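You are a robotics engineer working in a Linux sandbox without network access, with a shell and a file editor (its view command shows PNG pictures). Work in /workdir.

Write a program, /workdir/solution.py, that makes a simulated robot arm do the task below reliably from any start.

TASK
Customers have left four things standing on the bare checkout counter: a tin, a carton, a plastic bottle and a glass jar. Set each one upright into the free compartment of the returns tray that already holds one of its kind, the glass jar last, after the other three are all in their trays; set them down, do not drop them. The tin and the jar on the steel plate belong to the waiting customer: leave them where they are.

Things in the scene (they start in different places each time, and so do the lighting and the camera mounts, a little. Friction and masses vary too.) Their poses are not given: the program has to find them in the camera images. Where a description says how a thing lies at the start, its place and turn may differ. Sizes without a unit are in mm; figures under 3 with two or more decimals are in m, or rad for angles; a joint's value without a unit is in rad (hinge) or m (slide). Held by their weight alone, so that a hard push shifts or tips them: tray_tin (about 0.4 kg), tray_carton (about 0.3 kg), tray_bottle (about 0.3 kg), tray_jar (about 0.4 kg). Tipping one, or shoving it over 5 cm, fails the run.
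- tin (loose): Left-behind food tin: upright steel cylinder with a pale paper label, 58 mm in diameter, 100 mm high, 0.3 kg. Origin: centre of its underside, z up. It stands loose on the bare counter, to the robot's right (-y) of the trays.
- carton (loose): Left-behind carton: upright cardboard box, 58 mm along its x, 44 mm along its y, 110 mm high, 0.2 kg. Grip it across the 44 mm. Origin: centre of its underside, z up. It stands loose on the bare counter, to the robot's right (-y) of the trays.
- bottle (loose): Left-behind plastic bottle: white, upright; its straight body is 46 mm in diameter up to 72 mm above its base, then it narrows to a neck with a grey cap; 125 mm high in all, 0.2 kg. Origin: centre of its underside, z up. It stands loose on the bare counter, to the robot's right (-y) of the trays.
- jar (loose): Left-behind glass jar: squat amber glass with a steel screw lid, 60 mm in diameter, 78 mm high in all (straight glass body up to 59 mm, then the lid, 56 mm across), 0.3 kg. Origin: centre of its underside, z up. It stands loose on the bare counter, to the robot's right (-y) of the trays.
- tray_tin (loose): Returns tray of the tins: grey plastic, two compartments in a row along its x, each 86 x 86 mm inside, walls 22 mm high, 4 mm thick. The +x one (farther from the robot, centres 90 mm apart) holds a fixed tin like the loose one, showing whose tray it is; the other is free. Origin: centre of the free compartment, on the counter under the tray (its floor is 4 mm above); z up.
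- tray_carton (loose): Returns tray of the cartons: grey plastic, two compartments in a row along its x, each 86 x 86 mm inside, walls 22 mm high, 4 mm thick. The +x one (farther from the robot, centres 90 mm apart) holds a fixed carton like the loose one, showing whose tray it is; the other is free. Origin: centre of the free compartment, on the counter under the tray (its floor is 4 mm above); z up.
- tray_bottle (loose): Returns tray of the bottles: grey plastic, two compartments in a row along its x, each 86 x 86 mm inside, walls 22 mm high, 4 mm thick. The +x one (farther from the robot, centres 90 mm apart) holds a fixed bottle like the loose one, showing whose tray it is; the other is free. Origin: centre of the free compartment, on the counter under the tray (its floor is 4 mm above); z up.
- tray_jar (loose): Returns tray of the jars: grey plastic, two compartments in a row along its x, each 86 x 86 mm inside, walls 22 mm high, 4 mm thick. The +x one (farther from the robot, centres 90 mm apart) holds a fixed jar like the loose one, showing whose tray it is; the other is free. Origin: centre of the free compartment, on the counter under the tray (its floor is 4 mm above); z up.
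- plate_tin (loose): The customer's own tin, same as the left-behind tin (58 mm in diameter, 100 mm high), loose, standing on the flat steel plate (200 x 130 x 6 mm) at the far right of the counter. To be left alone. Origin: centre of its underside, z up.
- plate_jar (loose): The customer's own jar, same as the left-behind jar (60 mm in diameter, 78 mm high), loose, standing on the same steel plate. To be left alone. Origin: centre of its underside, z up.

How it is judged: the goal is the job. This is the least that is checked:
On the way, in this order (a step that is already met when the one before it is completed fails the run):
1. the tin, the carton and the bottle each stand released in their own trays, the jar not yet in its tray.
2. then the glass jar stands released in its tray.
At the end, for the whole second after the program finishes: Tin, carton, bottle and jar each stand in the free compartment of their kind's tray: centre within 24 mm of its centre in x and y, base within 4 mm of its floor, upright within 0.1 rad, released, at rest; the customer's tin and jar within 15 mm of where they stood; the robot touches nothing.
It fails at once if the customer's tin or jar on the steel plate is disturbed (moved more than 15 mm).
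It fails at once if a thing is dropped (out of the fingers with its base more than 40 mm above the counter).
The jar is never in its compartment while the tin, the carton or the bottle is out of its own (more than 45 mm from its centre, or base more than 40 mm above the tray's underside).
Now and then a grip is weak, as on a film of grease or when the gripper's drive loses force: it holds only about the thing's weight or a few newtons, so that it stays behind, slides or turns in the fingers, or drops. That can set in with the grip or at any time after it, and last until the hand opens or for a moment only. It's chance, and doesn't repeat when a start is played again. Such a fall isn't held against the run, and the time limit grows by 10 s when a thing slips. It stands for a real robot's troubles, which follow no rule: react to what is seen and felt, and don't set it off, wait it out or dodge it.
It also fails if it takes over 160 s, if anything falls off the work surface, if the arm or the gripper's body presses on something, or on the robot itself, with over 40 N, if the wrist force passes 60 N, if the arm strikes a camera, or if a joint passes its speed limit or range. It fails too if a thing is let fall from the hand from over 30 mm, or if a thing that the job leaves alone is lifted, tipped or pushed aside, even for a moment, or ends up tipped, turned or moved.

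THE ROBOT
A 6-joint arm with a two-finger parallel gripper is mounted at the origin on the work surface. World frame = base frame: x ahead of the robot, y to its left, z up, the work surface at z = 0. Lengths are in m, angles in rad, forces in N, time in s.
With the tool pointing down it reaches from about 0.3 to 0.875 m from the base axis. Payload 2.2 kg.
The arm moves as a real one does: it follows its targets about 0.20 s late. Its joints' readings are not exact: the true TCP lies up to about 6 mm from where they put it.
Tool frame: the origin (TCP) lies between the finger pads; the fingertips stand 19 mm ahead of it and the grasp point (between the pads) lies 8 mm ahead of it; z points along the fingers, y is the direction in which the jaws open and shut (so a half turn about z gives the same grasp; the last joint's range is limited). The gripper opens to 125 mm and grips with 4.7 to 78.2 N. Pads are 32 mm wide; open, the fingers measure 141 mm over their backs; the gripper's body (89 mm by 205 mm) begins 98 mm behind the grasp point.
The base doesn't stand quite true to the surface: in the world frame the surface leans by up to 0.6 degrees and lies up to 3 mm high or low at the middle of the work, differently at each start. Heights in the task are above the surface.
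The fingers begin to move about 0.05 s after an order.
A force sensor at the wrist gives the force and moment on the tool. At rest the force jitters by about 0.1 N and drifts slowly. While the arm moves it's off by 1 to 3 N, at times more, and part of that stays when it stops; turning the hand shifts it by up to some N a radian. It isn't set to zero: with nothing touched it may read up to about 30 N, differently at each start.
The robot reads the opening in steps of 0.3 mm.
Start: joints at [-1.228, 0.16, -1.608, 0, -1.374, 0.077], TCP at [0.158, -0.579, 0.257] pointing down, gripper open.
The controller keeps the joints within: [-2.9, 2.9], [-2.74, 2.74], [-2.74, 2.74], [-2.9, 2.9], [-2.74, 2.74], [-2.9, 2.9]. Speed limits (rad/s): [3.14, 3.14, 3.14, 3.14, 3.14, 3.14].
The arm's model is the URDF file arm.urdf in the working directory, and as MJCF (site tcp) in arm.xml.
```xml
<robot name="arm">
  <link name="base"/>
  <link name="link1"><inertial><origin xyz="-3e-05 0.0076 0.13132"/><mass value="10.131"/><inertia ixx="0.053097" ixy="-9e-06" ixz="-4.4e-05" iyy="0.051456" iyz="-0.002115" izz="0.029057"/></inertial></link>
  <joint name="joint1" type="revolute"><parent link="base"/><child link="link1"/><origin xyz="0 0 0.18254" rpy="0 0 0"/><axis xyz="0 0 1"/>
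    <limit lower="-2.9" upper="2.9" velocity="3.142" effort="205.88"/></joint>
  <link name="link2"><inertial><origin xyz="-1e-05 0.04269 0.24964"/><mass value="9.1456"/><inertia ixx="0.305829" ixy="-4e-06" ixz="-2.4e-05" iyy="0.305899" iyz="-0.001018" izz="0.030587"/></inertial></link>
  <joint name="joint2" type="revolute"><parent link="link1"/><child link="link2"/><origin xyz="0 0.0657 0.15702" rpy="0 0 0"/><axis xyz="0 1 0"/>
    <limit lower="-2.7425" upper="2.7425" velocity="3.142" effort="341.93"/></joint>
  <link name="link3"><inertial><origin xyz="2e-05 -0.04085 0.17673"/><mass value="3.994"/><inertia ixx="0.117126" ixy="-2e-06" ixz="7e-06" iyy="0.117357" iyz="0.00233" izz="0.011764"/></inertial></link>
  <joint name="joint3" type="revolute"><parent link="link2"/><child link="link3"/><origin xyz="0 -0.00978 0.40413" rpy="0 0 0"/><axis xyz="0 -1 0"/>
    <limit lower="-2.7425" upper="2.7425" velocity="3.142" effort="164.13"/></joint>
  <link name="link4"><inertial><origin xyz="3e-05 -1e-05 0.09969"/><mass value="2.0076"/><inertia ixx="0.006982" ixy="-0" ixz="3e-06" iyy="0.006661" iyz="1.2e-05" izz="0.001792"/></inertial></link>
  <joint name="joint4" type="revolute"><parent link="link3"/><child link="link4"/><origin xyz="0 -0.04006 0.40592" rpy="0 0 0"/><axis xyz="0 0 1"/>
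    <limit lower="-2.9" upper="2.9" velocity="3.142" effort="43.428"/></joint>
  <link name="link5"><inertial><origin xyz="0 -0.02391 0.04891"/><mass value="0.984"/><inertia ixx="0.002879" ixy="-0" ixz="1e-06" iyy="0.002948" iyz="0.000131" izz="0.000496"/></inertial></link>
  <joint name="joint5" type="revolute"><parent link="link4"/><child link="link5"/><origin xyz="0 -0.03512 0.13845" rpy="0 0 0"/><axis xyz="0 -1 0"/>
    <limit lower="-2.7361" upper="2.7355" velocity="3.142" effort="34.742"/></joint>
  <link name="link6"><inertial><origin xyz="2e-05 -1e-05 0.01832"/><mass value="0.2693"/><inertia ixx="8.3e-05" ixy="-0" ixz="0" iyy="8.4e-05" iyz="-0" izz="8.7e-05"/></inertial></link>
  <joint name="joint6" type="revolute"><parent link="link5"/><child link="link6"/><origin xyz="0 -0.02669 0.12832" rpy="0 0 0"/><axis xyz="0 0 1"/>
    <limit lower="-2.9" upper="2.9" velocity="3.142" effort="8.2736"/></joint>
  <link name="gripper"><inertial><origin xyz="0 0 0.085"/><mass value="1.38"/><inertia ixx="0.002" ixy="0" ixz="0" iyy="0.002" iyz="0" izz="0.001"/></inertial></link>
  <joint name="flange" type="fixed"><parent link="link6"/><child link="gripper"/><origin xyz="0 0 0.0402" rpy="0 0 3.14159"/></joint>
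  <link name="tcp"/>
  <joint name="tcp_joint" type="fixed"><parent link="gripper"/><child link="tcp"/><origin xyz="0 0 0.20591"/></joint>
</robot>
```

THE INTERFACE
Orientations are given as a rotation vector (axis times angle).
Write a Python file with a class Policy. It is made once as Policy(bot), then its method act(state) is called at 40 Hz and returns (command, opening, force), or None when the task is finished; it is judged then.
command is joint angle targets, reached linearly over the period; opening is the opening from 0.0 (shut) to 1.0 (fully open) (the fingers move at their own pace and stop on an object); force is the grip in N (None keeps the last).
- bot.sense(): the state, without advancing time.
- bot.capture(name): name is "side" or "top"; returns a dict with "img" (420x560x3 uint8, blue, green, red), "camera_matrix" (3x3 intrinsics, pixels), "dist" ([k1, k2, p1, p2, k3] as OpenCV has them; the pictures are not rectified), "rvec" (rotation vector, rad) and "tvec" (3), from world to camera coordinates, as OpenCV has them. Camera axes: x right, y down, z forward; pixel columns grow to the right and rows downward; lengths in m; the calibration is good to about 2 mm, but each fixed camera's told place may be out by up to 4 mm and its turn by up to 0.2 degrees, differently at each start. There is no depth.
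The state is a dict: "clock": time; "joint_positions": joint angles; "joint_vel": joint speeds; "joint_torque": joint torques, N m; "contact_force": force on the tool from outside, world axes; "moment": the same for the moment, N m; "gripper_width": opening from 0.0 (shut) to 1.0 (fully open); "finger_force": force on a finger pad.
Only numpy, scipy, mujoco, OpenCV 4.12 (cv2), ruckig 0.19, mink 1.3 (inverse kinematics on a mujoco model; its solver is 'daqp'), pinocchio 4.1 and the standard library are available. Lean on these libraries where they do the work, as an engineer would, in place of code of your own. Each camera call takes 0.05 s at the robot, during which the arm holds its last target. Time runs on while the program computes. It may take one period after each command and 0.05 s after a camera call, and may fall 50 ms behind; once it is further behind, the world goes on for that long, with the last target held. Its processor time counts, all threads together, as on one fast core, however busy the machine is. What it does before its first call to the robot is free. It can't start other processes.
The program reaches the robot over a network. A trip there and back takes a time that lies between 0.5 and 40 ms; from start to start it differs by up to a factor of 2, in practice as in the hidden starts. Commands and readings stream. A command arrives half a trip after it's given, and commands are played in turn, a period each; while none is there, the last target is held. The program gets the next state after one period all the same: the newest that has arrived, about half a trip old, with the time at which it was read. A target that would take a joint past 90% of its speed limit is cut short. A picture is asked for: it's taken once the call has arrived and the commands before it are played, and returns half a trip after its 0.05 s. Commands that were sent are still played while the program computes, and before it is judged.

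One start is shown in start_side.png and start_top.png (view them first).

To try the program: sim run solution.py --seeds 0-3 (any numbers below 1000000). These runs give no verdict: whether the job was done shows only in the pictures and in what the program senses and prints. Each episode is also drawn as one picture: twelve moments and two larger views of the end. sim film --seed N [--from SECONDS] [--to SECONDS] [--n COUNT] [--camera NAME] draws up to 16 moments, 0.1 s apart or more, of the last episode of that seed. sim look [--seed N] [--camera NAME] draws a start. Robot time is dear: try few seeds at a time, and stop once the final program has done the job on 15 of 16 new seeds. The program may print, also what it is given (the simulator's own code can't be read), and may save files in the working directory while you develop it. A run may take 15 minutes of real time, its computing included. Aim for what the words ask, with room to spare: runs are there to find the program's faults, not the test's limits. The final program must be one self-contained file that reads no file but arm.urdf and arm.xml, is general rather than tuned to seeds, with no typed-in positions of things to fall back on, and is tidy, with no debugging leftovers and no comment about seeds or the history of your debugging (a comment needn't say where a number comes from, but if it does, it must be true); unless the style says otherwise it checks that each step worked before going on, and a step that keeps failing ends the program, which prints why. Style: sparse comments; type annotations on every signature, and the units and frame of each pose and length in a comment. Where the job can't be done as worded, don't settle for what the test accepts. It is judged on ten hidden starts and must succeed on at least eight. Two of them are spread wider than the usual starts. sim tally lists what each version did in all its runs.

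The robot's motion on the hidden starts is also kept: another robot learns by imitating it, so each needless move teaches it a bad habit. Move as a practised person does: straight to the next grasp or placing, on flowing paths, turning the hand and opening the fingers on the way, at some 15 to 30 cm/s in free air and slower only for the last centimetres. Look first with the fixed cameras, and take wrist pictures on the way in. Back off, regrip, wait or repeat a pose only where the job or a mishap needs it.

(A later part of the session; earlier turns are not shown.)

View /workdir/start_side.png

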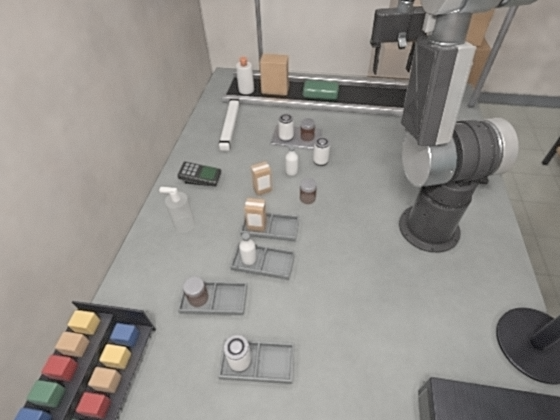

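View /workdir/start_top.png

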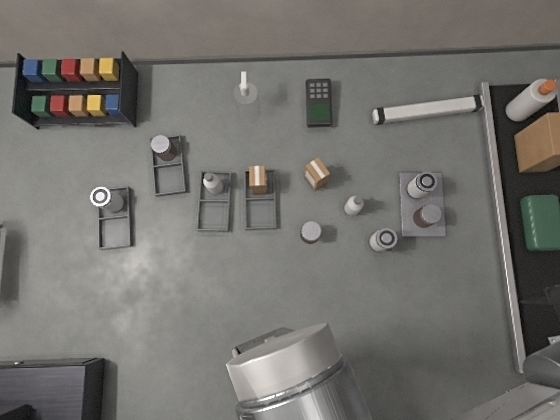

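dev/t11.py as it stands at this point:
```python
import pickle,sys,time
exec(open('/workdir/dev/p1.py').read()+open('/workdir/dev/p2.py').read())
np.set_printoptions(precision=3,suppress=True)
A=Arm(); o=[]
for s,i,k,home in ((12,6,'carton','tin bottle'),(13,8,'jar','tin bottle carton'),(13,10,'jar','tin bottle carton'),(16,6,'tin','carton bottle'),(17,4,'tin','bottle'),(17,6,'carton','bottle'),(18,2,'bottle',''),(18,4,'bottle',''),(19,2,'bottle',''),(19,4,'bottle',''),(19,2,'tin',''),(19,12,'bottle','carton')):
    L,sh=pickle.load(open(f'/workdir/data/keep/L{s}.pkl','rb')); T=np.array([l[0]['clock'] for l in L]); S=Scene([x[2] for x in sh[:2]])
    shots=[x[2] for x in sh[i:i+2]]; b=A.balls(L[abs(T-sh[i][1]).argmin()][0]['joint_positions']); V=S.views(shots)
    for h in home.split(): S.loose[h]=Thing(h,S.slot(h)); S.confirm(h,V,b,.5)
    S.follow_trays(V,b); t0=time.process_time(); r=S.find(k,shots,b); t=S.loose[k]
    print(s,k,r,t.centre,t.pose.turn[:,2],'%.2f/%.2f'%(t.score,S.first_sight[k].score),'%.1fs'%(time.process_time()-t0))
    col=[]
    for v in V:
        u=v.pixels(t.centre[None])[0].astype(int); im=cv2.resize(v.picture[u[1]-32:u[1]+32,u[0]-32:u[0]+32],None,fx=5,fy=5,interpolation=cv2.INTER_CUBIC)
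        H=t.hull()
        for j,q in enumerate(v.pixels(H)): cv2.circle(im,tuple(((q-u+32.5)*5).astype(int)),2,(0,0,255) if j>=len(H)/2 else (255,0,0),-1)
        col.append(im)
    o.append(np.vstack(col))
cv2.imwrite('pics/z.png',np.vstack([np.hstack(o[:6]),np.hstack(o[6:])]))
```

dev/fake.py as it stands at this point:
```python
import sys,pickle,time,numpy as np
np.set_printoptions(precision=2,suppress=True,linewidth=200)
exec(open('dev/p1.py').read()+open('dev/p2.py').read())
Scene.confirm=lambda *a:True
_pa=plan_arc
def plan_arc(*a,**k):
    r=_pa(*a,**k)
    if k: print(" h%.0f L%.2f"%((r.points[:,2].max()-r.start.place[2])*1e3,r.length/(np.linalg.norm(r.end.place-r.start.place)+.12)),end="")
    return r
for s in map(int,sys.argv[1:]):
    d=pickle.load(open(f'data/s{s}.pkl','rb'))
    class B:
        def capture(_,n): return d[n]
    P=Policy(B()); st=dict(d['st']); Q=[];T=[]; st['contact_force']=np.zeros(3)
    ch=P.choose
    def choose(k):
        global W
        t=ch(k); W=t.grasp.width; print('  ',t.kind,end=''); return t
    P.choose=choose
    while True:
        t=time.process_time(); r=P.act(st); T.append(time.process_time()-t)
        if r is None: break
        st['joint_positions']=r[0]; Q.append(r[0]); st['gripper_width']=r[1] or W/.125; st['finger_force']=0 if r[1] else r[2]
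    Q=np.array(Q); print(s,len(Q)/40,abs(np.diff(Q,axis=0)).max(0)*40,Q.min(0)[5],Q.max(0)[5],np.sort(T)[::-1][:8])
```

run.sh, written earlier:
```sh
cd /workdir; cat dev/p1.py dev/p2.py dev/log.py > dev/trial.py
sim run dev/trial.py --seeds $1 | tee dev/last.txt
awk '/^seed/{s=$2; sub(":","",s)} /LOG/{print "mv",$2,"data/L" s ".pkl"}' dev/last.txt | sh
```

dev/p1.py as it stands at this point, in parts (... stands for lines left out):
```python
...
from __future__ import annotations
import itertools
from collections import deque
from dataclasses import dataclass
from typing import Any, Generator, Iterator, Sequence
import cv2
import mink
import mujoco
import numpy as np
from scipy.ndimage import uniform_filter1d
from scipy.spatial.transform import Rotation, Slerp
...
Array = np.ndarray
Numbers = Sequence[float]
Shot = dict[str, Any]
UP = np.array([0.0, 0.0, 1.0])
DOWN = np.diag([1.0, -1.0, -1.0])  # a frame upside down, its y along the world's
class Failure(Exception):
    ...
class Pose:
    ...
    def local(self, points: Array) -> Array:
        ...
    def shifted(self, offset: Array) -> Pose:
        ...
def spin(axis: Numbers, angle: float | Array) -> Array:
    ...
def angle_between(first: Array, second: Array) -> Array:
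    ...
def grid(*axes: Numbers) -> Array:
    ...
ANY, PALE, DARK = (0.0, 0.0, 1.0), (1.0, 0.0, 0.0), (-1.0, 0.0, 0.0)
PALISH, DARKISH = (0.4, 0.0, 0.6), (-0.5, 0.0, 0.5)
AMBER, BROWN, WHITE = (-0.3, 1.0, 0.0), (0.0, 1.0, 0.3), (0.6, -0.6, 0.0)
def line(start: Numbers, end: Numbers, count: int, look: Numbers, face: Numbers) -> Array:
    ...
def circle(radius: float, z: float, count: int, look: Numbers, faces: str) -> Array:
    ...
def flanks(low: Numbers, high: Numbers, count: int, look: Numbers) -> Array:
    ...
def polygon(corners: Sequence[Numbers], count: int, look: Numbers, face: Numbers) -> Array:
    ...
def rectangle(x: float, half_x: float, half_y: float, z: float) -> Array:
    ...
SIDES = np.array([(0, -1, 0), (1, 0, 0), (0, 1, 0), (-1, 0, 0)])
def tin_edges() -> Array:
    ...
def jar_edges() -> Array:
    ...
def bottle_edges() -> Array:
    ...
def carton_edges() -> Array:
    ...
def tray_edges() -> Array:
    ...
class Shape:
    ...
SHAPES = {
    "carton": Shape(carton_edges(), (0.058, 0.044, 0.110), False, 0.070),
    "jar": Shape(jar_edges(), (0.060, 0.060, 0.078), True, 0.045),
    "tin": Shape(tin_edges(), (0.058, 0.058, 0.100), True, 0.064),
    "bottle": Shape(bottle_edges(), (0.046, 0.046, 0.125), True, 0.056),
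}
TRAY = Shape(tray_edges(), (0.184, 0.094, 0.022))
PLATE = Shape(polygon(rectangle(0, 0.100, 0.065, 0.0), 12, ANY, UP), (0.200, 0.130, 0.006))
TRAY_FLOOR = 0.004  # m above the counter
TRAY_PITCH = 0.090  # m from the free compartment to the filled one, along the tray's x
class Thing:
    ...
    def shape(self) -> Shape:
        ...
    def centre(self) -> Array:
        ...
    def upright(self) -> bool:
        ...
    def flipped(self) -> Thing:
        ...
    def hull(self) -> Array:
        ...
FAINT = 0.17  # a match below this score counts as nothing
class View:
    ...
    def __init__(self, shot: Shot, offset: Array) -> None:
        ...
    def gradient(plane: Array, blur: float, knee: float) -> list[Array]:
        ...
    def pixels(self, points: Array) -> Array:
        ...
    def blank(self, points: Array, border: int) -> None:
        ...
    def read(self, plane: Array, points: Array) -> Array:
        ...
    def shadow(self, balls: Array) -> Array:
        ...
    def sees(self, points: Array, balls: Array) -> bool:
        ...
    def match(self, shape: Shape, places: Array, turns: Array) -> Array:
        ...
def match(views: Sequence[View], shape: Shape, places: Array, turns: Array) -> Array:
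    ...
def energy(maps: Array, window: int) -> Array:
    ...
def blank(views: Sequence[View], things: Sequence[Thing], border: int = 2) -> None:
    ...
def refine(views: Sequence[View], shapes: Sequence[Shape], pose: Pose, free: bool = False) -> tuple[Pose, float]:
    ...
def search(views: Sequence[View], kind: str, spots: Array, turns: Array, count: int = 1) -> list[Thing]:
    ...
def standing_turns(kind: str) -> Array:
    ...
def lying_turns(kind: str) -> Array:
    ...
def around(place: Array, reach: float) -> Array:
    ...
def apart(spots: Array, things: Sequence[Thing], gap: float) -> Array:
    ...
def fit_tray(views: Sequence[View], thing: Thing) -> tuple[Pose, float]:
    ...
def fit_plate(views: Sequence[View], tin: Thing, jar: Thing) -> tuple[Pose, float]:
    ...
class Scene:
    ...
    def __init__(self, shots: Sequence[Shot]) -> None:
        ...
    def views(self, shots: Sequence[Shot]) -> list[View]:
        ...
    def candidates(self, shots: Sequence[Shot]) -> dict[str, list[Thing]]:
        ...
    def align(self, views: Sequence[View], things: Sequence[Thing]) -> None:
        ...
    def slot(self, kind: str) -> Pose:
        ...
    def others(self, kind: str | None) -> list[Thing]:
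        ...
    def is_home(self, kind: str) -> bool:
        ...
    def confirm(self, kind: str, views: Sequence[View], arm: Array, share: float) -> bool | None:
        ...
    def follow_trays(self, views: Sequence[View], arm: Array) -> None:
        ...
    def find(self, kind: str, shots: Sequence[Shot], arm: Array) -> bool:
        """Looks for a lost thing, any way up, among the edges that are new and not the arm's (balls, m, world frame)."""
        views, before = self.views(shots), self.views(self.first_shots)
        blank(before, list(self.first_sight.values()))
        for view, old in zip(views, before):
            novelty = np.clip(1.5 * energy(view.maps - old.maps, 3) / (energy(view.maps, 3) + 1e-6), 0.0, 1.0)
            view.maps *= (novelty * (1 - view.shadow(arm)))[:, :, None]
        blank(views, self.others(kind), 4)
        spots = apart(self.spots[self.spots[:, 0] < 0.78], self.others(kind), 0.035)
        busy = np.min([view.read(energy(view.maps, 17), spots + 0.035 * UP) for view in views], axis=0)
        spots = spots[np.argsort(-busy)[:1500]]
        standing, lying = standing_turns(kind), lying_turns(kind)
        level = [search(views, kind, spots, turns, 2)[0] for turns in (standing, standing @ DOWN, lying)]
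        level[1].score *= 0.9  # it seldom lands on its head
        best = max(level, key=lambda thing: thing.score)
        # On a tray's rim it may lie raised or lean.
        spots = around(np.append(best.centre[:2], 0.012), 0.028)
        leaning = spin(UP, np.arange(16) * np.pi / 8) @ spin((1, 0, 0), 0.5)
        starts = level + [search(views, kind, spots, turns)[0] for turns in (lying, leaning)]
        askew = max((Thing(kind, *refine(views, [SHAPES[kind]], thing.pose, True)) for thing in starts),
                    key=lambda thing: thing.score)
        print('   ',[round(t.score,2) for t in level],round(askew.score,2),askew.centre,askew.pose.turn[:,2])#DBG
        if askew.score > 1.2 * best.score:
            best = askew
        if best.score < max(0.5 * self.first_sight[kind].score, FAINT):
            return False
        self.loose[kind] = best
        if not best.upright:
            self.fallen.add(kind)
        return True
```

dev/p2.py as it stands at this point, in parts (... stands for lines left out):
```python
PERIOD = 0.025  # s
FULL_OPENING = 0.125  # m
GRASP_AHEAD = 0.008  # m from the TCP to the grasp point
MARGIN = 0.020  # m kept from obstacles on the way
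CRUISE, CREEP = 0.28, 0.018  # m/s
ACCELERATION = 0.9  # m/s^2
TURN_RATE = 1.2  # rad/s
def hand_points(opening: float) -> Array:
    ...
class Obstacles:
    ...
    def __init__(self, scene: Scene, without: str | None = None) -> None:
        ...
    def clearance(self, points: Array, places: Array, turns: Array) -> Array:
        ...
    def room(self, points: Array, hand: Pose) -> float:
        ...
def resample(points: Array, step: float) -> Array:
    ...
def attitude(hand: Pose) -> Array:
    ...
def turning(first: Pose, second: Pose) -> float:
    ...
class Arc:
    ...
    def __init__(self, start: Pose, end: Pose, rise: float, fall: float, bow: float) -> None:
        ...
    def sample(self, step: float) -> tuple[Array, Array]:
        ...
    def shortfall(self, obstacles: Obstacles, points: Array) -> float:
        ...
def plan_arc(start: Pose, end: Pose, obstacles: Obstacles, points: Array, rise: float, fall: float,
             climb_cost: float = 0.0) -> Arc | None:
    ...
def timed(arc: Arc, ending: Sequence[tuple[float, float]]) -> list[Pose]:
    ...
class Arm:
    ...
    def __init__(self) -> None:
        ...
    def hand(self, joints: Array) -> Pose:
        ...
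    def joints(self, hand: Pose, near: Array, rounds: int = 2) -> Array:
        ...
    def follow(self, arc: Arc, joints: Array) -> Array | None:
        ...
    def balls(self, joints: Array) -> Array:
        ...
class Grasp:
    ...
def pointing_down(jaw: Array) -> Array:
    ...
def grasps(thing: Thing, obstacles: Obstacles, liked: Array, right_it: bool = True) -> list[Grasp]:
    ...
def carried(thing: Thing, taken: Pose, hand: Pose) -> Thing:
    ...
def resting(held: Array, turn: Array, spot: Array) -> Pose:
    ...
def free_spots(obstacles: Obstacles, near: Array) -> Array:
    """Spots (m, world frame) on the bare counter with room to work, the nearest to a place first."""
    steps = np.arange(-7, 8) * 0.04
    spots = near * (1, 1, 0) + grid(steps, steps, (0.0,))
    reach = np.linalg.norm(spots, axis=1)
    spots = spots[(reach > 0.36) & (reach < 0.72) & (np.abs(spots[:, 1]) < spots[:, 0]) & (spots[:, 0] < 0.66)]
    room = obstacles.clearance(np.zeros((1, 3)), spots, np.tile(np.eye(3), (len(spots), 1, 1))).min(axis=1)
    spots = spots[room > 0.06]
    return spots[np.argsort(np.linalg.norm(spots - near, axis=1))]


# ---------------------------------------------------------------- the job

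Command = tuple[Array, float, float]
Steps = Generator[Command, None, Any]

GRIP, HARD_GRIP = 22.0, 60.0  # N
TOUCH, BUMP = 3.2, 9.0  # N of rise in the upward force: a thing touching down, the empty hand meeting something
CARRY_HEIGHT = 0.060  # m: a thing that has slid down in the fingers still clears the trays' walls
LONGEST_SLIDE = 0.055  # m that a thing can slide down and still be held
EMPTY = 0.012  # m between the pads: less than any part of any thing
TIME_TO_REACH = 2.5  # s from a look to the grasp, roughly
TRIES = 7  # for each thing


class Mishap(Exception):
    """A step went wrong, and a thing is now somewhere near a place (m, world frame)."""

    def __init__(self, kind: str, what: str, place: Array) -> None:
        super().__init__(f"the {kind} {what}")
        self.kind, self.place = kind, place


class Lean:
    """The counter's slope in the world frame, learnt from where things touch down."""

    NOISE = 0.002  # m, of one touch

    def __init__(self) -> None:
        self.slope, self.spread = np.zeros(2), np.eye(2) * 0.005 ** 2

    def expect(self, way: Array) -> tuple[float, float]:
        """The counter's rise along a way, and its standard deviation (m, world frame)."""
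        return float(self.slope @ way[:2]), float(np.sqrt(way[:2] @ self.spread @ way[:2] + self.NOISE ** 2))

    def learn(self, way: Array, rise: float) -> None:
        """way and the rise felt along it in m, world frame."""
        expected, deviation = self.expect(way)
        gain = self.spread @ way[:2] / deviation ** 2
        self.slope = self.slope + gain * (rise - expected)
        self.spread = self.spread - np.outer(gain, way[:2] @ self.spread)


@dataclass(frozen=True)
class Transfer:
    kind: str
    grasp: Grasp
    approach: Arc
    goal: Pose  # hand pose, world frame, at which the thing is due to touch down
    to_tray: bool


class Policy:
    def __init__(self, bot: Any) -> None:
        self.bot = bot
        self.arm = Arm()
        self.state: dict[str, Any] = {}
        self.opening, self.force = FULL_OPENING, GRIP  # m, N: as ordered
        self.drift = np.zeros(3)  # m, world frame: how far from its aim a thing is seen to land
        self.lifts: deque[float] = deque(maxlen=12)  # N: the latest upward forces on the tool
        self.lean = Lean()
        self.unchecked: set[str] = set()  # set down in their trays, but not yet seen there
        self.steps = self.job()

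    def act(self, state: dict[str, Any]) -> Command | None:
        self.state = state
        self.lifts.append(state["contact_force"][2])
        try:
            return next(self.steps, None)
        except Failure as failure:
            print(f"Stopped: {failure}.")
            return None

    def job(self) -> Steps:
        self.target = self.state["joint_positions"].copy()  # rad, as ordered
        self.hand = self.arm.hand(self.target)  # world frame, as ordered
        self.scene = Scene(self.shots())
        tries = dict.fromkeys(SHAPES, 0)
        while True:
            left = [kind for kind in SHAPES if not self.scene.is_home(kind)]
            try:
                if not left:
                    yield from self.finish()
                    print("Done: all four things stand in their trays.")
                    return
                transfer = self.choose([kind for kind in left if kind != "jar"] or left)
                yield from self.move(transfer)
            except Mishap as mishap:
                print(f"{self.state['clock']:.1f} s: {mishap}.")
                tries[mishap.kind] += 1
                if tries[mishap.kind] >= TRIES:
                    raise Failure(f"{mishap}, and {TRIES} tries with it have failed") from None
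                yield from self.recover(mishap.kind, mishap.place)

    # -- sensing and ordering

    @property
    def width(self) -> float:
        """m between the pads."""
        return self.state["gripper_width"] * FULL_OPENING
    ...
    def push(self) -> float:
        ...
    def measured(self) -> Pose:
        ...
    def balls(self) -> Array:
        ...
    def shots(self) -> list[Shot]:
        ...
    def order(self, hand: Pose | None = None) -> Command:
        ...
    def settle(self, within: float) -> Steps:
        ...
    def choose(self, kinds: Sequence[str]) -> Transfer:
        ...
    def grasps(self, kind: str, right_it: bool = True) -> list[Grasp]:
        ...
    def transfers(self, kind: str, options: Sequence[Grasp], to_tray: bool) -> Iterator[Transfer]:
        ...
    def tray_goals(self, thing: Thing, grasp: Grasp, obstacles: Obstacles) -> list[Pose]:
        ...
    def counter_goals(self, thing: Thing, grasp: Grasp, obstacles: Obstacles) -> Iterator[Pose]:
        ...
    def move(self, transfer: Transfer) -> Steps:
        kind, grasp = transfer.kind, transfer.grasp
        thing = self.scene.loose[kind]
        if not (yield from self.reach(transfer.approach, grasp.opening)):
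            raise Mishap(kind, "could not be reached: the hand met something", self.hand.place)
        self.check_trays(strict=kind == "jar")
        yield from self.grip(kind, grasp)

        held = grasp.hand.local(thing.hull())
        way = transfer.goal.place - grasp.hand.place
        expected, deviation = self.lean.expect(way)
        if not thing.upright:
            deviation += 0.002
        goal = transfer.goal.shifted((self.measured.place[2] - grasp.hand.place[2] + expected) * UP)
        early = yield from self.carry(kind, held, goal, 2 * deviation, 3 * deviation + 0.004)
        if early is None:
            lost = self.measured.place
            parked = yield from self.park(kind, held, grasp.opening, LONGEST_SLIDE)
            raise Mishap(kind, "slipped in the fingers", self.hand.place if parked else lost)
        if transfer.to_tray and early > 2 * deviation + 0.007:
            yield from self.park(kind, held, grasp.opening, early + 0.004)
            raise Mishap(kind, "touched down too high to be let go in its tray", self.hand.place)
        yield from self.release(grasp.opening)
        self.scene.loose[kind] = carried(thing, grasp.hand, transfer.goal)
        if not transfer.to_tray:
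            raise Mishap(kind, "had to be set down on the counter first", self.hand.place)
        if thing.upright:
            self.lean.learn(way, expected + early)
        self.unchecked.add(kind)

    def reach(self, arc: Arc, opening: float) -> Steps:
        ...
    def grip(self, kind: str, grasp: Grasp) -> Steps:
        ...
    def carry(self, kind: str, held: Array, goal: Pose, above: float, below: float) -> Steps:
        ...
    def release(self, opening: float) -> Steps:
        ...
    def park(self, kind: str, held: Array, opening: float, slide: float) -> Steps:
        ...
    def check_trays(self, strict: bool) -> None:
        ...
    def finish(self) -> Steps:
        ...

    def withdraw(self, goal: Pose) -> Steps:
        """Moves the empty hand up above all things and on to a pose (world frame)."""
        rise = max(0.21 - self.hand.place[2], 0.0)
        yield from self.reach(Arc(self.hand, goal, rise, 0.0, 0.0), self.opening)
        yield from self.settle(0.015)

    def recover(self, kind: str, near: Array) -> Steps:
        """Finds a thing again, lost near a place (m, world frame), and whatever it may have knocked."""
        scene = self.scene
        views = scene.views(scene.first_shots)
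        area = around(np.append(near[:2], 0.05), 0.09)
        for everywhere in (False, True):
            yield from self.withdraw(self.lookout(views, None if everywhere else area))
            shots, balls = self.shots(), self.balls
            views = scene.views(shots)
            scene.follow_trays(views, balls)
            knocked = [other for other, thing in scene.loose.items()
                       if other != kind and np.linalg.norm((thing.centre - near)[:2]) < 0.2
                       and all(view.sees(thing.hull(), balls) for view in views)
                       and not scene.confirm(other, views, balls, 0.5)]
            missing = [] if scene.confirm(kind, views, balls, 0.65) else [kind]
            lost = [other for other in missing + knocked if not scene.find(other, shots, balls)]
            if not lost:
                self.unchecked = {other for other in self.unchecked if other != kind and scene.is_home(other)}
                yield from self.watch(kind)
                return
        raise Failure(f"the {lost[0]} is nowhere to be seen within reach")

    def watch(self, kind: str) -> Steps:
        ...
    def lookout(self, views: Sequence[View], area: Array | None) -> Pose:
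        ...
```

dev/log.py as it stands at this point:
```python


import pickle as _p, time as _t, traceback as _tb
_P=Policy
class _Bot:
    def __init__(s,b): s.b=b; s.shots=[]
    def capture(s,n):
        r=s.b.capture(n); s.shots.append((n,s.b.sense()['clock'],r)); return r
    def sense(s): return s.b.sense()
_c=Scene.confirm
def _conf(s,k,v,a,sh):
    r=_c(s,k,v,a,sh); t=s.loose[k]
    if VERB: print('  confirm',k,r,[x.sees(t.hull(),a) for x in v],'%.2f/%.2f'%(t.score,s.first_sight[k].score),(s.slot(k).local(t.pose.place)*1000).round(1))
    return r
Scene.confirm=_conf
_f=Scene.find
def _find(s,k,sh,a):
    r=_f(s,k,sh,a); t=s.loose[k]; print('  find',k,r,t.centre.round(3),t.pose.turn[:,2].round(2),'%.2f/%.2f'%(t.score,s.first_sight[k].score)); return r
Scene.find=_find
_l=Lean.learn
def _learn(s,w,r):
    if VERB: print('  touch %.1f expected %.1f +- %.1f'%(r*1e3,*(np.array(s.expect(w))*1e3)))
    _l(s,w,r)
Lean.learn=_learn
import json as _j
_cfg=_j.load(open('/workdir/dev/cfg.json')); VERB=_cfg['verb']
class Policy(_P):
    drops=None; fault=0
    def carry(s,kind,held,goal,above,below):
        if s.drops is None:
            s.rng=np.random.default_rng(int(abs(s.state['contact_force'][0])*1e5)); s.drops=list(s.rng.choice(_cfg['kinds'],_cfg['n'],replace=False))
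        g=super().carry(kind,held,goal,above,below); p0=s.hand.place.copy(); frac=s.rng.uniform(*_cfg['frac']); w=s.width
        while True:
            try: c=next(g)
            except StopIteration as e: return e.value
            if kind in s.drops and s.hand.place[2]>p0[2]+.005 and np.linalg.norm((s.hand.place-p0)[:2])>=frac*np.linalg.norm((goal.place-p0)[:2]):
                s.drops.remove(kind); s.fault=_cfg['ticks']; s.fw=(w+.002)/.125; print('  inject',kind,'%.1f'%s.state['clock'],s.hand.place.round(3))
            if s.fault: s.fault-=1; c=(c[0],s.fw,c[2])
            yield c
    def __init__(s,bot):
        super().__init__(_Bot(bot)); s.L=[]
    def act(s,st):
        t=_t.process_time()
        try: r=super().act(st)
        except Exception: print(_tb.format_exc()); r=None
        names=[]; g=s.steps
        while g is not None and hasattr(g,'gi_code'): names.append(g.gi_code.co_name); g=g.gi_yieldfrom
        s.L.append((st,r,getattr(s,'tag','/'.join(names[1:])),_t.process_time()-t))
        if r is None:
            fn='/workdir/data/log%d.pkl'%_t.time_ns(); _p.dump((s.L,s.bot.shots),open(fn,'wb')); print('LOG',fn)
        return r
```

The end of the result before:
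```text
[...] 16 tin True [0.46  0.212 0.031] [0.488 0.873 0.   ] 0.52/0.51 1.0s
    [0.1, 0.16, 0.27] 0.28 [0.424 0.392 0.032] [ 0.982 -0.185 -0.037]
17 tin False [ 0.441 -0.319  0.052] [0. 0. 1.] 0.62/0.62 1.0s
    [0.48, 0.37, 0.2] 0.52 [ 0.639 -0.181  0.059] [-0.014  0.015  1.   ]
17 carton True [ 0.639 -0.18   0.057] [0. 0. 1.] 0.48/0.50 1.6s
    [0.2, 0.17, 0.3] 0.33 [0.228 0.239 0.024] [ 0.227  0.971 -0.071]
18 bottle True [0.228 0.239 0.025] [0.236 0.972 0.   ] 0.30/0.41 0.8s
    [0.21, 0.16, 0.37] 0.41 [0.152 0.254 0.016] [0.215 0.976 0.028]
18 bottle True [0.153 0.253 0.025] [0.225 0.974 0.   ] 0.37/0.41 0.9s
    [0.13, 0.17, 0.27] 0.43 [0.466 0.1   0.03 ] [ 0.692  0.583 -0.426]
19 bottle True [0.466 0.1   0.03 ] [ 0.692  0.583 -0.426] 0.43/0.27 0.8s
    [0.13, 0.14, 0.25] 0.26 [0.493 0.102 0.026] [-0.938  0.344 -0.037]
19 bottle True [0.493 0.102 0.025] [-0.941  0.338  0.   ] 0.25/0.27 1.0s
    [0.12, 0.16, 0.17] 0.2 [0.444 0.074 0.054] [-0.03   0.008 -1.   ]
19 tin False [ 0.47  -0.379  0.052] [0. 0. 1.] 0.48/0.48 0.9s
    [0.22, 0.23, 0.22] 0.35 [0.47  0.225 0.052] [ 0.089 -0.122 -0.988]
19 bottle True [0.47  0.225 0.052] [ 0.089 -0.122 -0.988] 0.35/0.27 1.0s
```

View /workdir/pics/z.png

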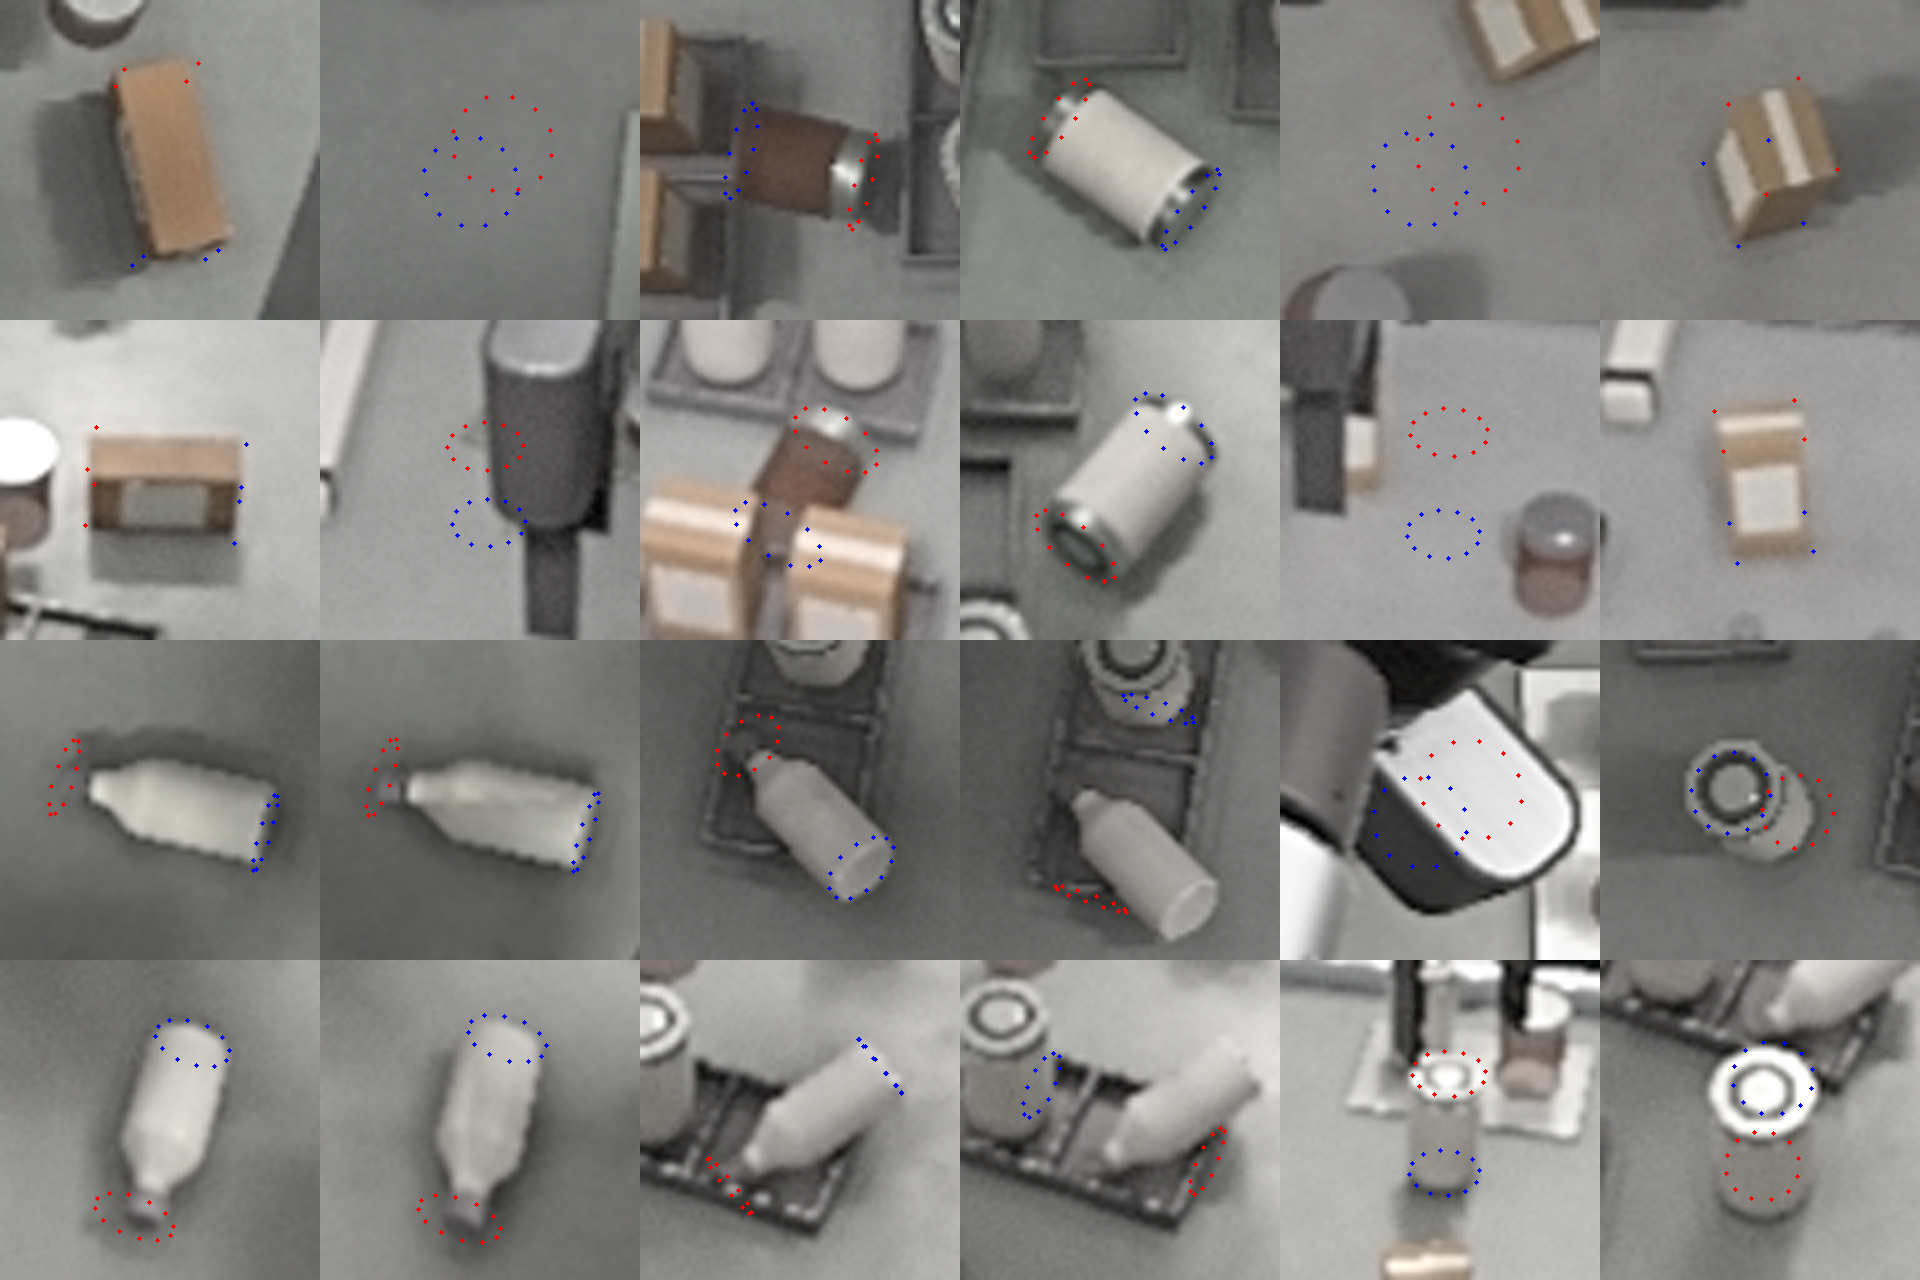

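```bash
cd /workdir; python - <<'E'
s=open('dev/p1.py').read()
def rep(a,b):
    global s
    assert a in s,a
    s=s.replace(a,b)
x=s.index("        # On a tray's rim it may lie"); y=s.index("        askew = max(")
s=s[:x]+'''        # On a tray's wall it may lie raised or lean.
        spots = np.vstack([around(np.append(best.centre[:2], z), 0.036)[::2] for z in (-0.008, 0.006, 0.020)])
        headings = spin(UP, np.arange(16) * np.pi / 8)
        starts = level + [search(views, kind, spots, headings @ spin((1, 0, 0), lean))[0] for lean in (0.5, 1.2, 1.57, 1.95)]
'''+s[y:]
rep("if best.score < max(0.5 * self.first_sight[kind].score, FAINT):","if best.score < max(0.55 * self.first_sight[kind].score, 1.4 * FAINT):")
open('dev/p1.py','w').write(s)
s=open('dev/p2.py').read()
x=s.index("        tries = dict.fromkeys"); y=s.index("    # -- sensing")
s=s[:x]+'''        mishaps = dict.fromkeys(SHAPES, 0)
        for _ in range(MOST_TRANSFERS):
            left = [kind for kind in SHAPES if not self.scene.is_home(kind)]
            try:
                if not left:
                    yield from self.finish()
                    print("Done: all four things stand in their trays.")
                    return
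                yield from self.move(self.choose([kind for kind in left if kind != "jar"] or left))
            except Mishap as mishap:
                print(f"{self.state['clock']:.1f} s: {mishap}.")
                mishaps[mishap.kind] += 1
                if mishaps[mishap.kind] >= TRIES:
                    raise Failure(f"{mishap}, and {TRIES} tries with it have failed") from None
                yield from self.recover(mishap.kind, mishap.place, self.scene.loose[mishap.kind].upright)
        raise Failure(f"{MOST_TRANSFERS} transfers have not got the job done")

'''+s[y:]
rep("TRIES = 7  # for each thing","TRIES = 4  # for each thing\nMOST_TRANSFERS = 16")
rep('''            raise Mishap(kind, "had to be set down on the counter first", self.hand.place)
''','''            yield from self.recover(kind, self.hand.place, True)
            return
''')
rep('''    def recover(self, kind: str, near: Array) -> Steps:
        """Finds a thing again, lost near a place (m, world frame), and whatever it may have knocked."""''','''    def recover(self, kind: str, near: Array, maybe_in_place: bool) -> Steps:
        """Stands aside and finds a thing again near a place (m, world frame), and whatever it may have knocked."""''')
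rep("missing = [] if scene.confirm(kind, views, balls, 0.65) else [kind]","missing = [] if maybe_in_place and scene.confirm(kind, views, balls, 0.6) else [kind]")
open('dev/p2.py','w').write(s)
E
OMP_NUM_THREADS=1 python dev/t11.py | grep -v '^  '; sed -i '/#DBG/d' dev/p1.py; OMP_NUM_THREADS=1 python dev/fake.py 5 18 19 | sed 's/Done.*//'
sed -i "s/s.fault=_cfg\['ticks'\]; s.fw=(w+.002)/s.fault=int(s.rng.choice(_cfg['ticks'])); print('  ticks',s.fault); s.fw=(w+.002)/" dev/log.py
echo '{"verb":0,"kinds":["tin","carton","bottle","jar"],"n":3,"frac":[-0.3,0.9],"ticks":[2,3,3,4]}' > dev/cfg.json
bash dev/run.sh 20-23 | grep -v -e LOG
```

```text
12 carton True [ 0.39  -0.135  0.031] [1. 0. 0.] 0.34/0.47 2.2s
13 jar False [ 0.634 -0.316  0.041] [0. 0. 1.] 0.56/0.56 1.3s
13 jar True [0.51  0.187 0.032] [-0.259 -0.966  0.   ] 0.37/0.56 1.2s
16 tin True [0.46  0.212 0.031] [0.488 0.873 0.   ] 0.52/0.51 1.6s
17 tin False [ 0.441 -0.319  0.052] [0. 0. 1.] 0.62/0.62 1.6s
17 carton True [ 0.639 -0.18   0.057] [0. 0. 1.] 0.48/0.50 2.4s
18 bottle True [0.228 0.239 0.025] [0.236 0.972 0.   ] 0.30/0.41 1.6s
18 bottle True [0.153 0.253 0.025] [0.225 0.974 0.   ] 0.37/0.41 1.7s
19 bottle True [0.463 0.101 0.037] [ 0.672  0.626 -0.396] 0.43/0.27 1.7s
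19 bottle True [0.467 0.102 0.032] [ 0.673  0.546 -0.498] 0.33/0.27 1.7s
19 tin False [ 0.47  -0.379  0.052] [0. 0. 1.] 0.48/0.48 1.7s
19 bottle True [0.47  0.225 0.052] [ 0.089 -0.122 -0.988] 0.35/0.27 1.9s
   bottle h66 L0.96   carton h64 L1.11   tin h76 L1.03   jar h159 L1.23
5 32.425 [0.71 0.68 0.8  0.01 0.56 1.23] -1.1432444313268524 0.8621475331504646 [2.93 0.5  0.48 0.46 0.39 0.13 0.1  0.03]
   bottle h67 L1.07   tin h63 L0.96   carton h120 L1.07   jar h62 L1.02
18 29.45 [0.66 0.69 0.72 0.01 0.58 0.6 ] -0.21764598925270803 0.9146980416929391 [2.78 0.49 0.47 0.19 0.16 0.07 0.05 0.03]
   bottle h69 L0.98   carton h62 L0.99   tin h61 L0.96   jar h61 L0.99
19 31.25 [0.66 0.59 0.68 0.   0.59 1.19] -0.5233274481583647 1.7483738950783658 [2.81 0.65 0.57 0.23 0.09 0.08 0.08 0.07]
seed 20: ran (28.75 s, 2.08 s of it while the program computed)
  peaks (forces smoothed over 0.04 s; joint_speed as a share of its limit): {'wrist_N': 48.06, 'joint_speed': 0.21}
  printed:
      ticks 3
      inject bottle 5.3 [ 0.529 -0.011  0.124]
    8.5 s: the bottle slipped in the fingers.
      find bottle True [ 0.474 -0.051  0.064] [0. 0. 1.] 0.33/0.33
      ticks 3
      inject tin 20.9 [ 0.597 -0.007  0.223]
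    22.0 s: the tin slipped in the fingers.
      find tin False [ 0.658 -0.22   0.052] [0. 0. 1.] 0.56/0.56
      find tin False [ 0.658 -0.22   0.052] [0. 0. 1.] 0.56/0.56
    Stopped: the tin is nowhere to be seen within reach.
seed 21: stopped at 26.49 s: the force at the wrist passed 60 N (26.49 s, 1.38 s of it while the program computed)
  peaks (forces smoothed over 0.04 s; joint_speed as a share of its limit): {'wrist_N': 60.19, 'joint_speed': 0.25}
  printed:
      ticks 3
      inject carton 5.7 [0.471 0.05  0.181]
    10.7 s: the carton touched down too high to be let go in its tray.
      find carton True [0.32  0.306 0.057] [0. 0. 1.] 0.58/0.48
      ticks 4
      inject bottle 24.1 [ 0.494 -0.127  0.12 ]
seed 22: ran (57.56 s, 2.28 s of it while the program computed)
  peaks (forces smoothed over 0.04 s; joint_speed as a share of its limit): {'wrist_N': 54.21, 'joint_speed': 0.29}
  printed:
      ticks 3
      inject carton 10.5 [ 0.599 -0.283  0.188]
    14.7 s: the carton touched down too high to be let go in its tray.
      find carton True [ 0.429 -0.074  0.057] [0. 0. 1.] 0.45/0.48
      ticks 2
      inject bottle 25.9 [ 0.457 -0.165  0.185]
    30.3 s: the bottle touched down too high to be let go in its tray.
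      find bottle True [0.391 0.203 0.062] [-0.06 -0.06  1.  ] 0.35/0.30
      ticks 2
      inject jar 42.6 [ 0.362 -0.021  0.114]
    45.9 s: the jar slipped in the fingers.
      find jar True [ 0.394 -0.063  0.041] [0. 0. 1.] 0.54/0.61
    Done: all four things stand in their trays.
seed 23: ran (107.52 s, 3.67 s of it while the program computed)
  peaks (forces smoothed over 0.04 s; joint_speed as a share of its limit): {'wrist_N': 47.71, 'joint_speed': 0.72}
  printed:
      ticks 2
      inject bottle 5.1 [ 0.591 -0.078  0.122]
    8.4 s: the bottle touched down too high to be let go in its tray.
      find bottle True [ 0.557 -0.136  0.052] [ 0.06 -0.04  1.  ] 0.35/0.23
      ticks 4
      inject tin 20.2 [0.567 0.247 0.128]
    20.7 s: the tin slipped in the fingers.
      find tin True [0.565 0.237 0.047] [-0.96  0.01 -0.3 ] 0.57/0.59
    34.1 s: the tin is not seen standing in its tray.
      find tin True [0.492 0.269 0.041] [-0.96 -0.07 -0.26] 0.54/0.59
      find tin True [0.419 0.272 0.031] [-0.04  1.    0.  ] 0.43/0.59
    58.3 s: the tin is not seen standing in its tray.
      find tin True [0.59  0.262 0.058] [ 0.08 -0.01 -1.  ] 0.42/0.59
      ticks 2
      inject jar 93.4 [ 0.515 -0.1    0.111]
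    97.2 s: the jar touched down too high to be let go in its tray.
      find jar True [0.339 0.132 0.041] [0. 0. 1.] 0.51/0.58
    Done: all four things stand in their trays.
seed 20 drawn, picture: /workdir/pics/film_38_20.png
seed 21 drawn, picture: /workdir/pics/film_38_21.png
seed 22 drawn, picture: /workdir/pics/film_38_22.png
seed 23 drawn, picture: /workdir/pics/film_38_23.png
4 run
```

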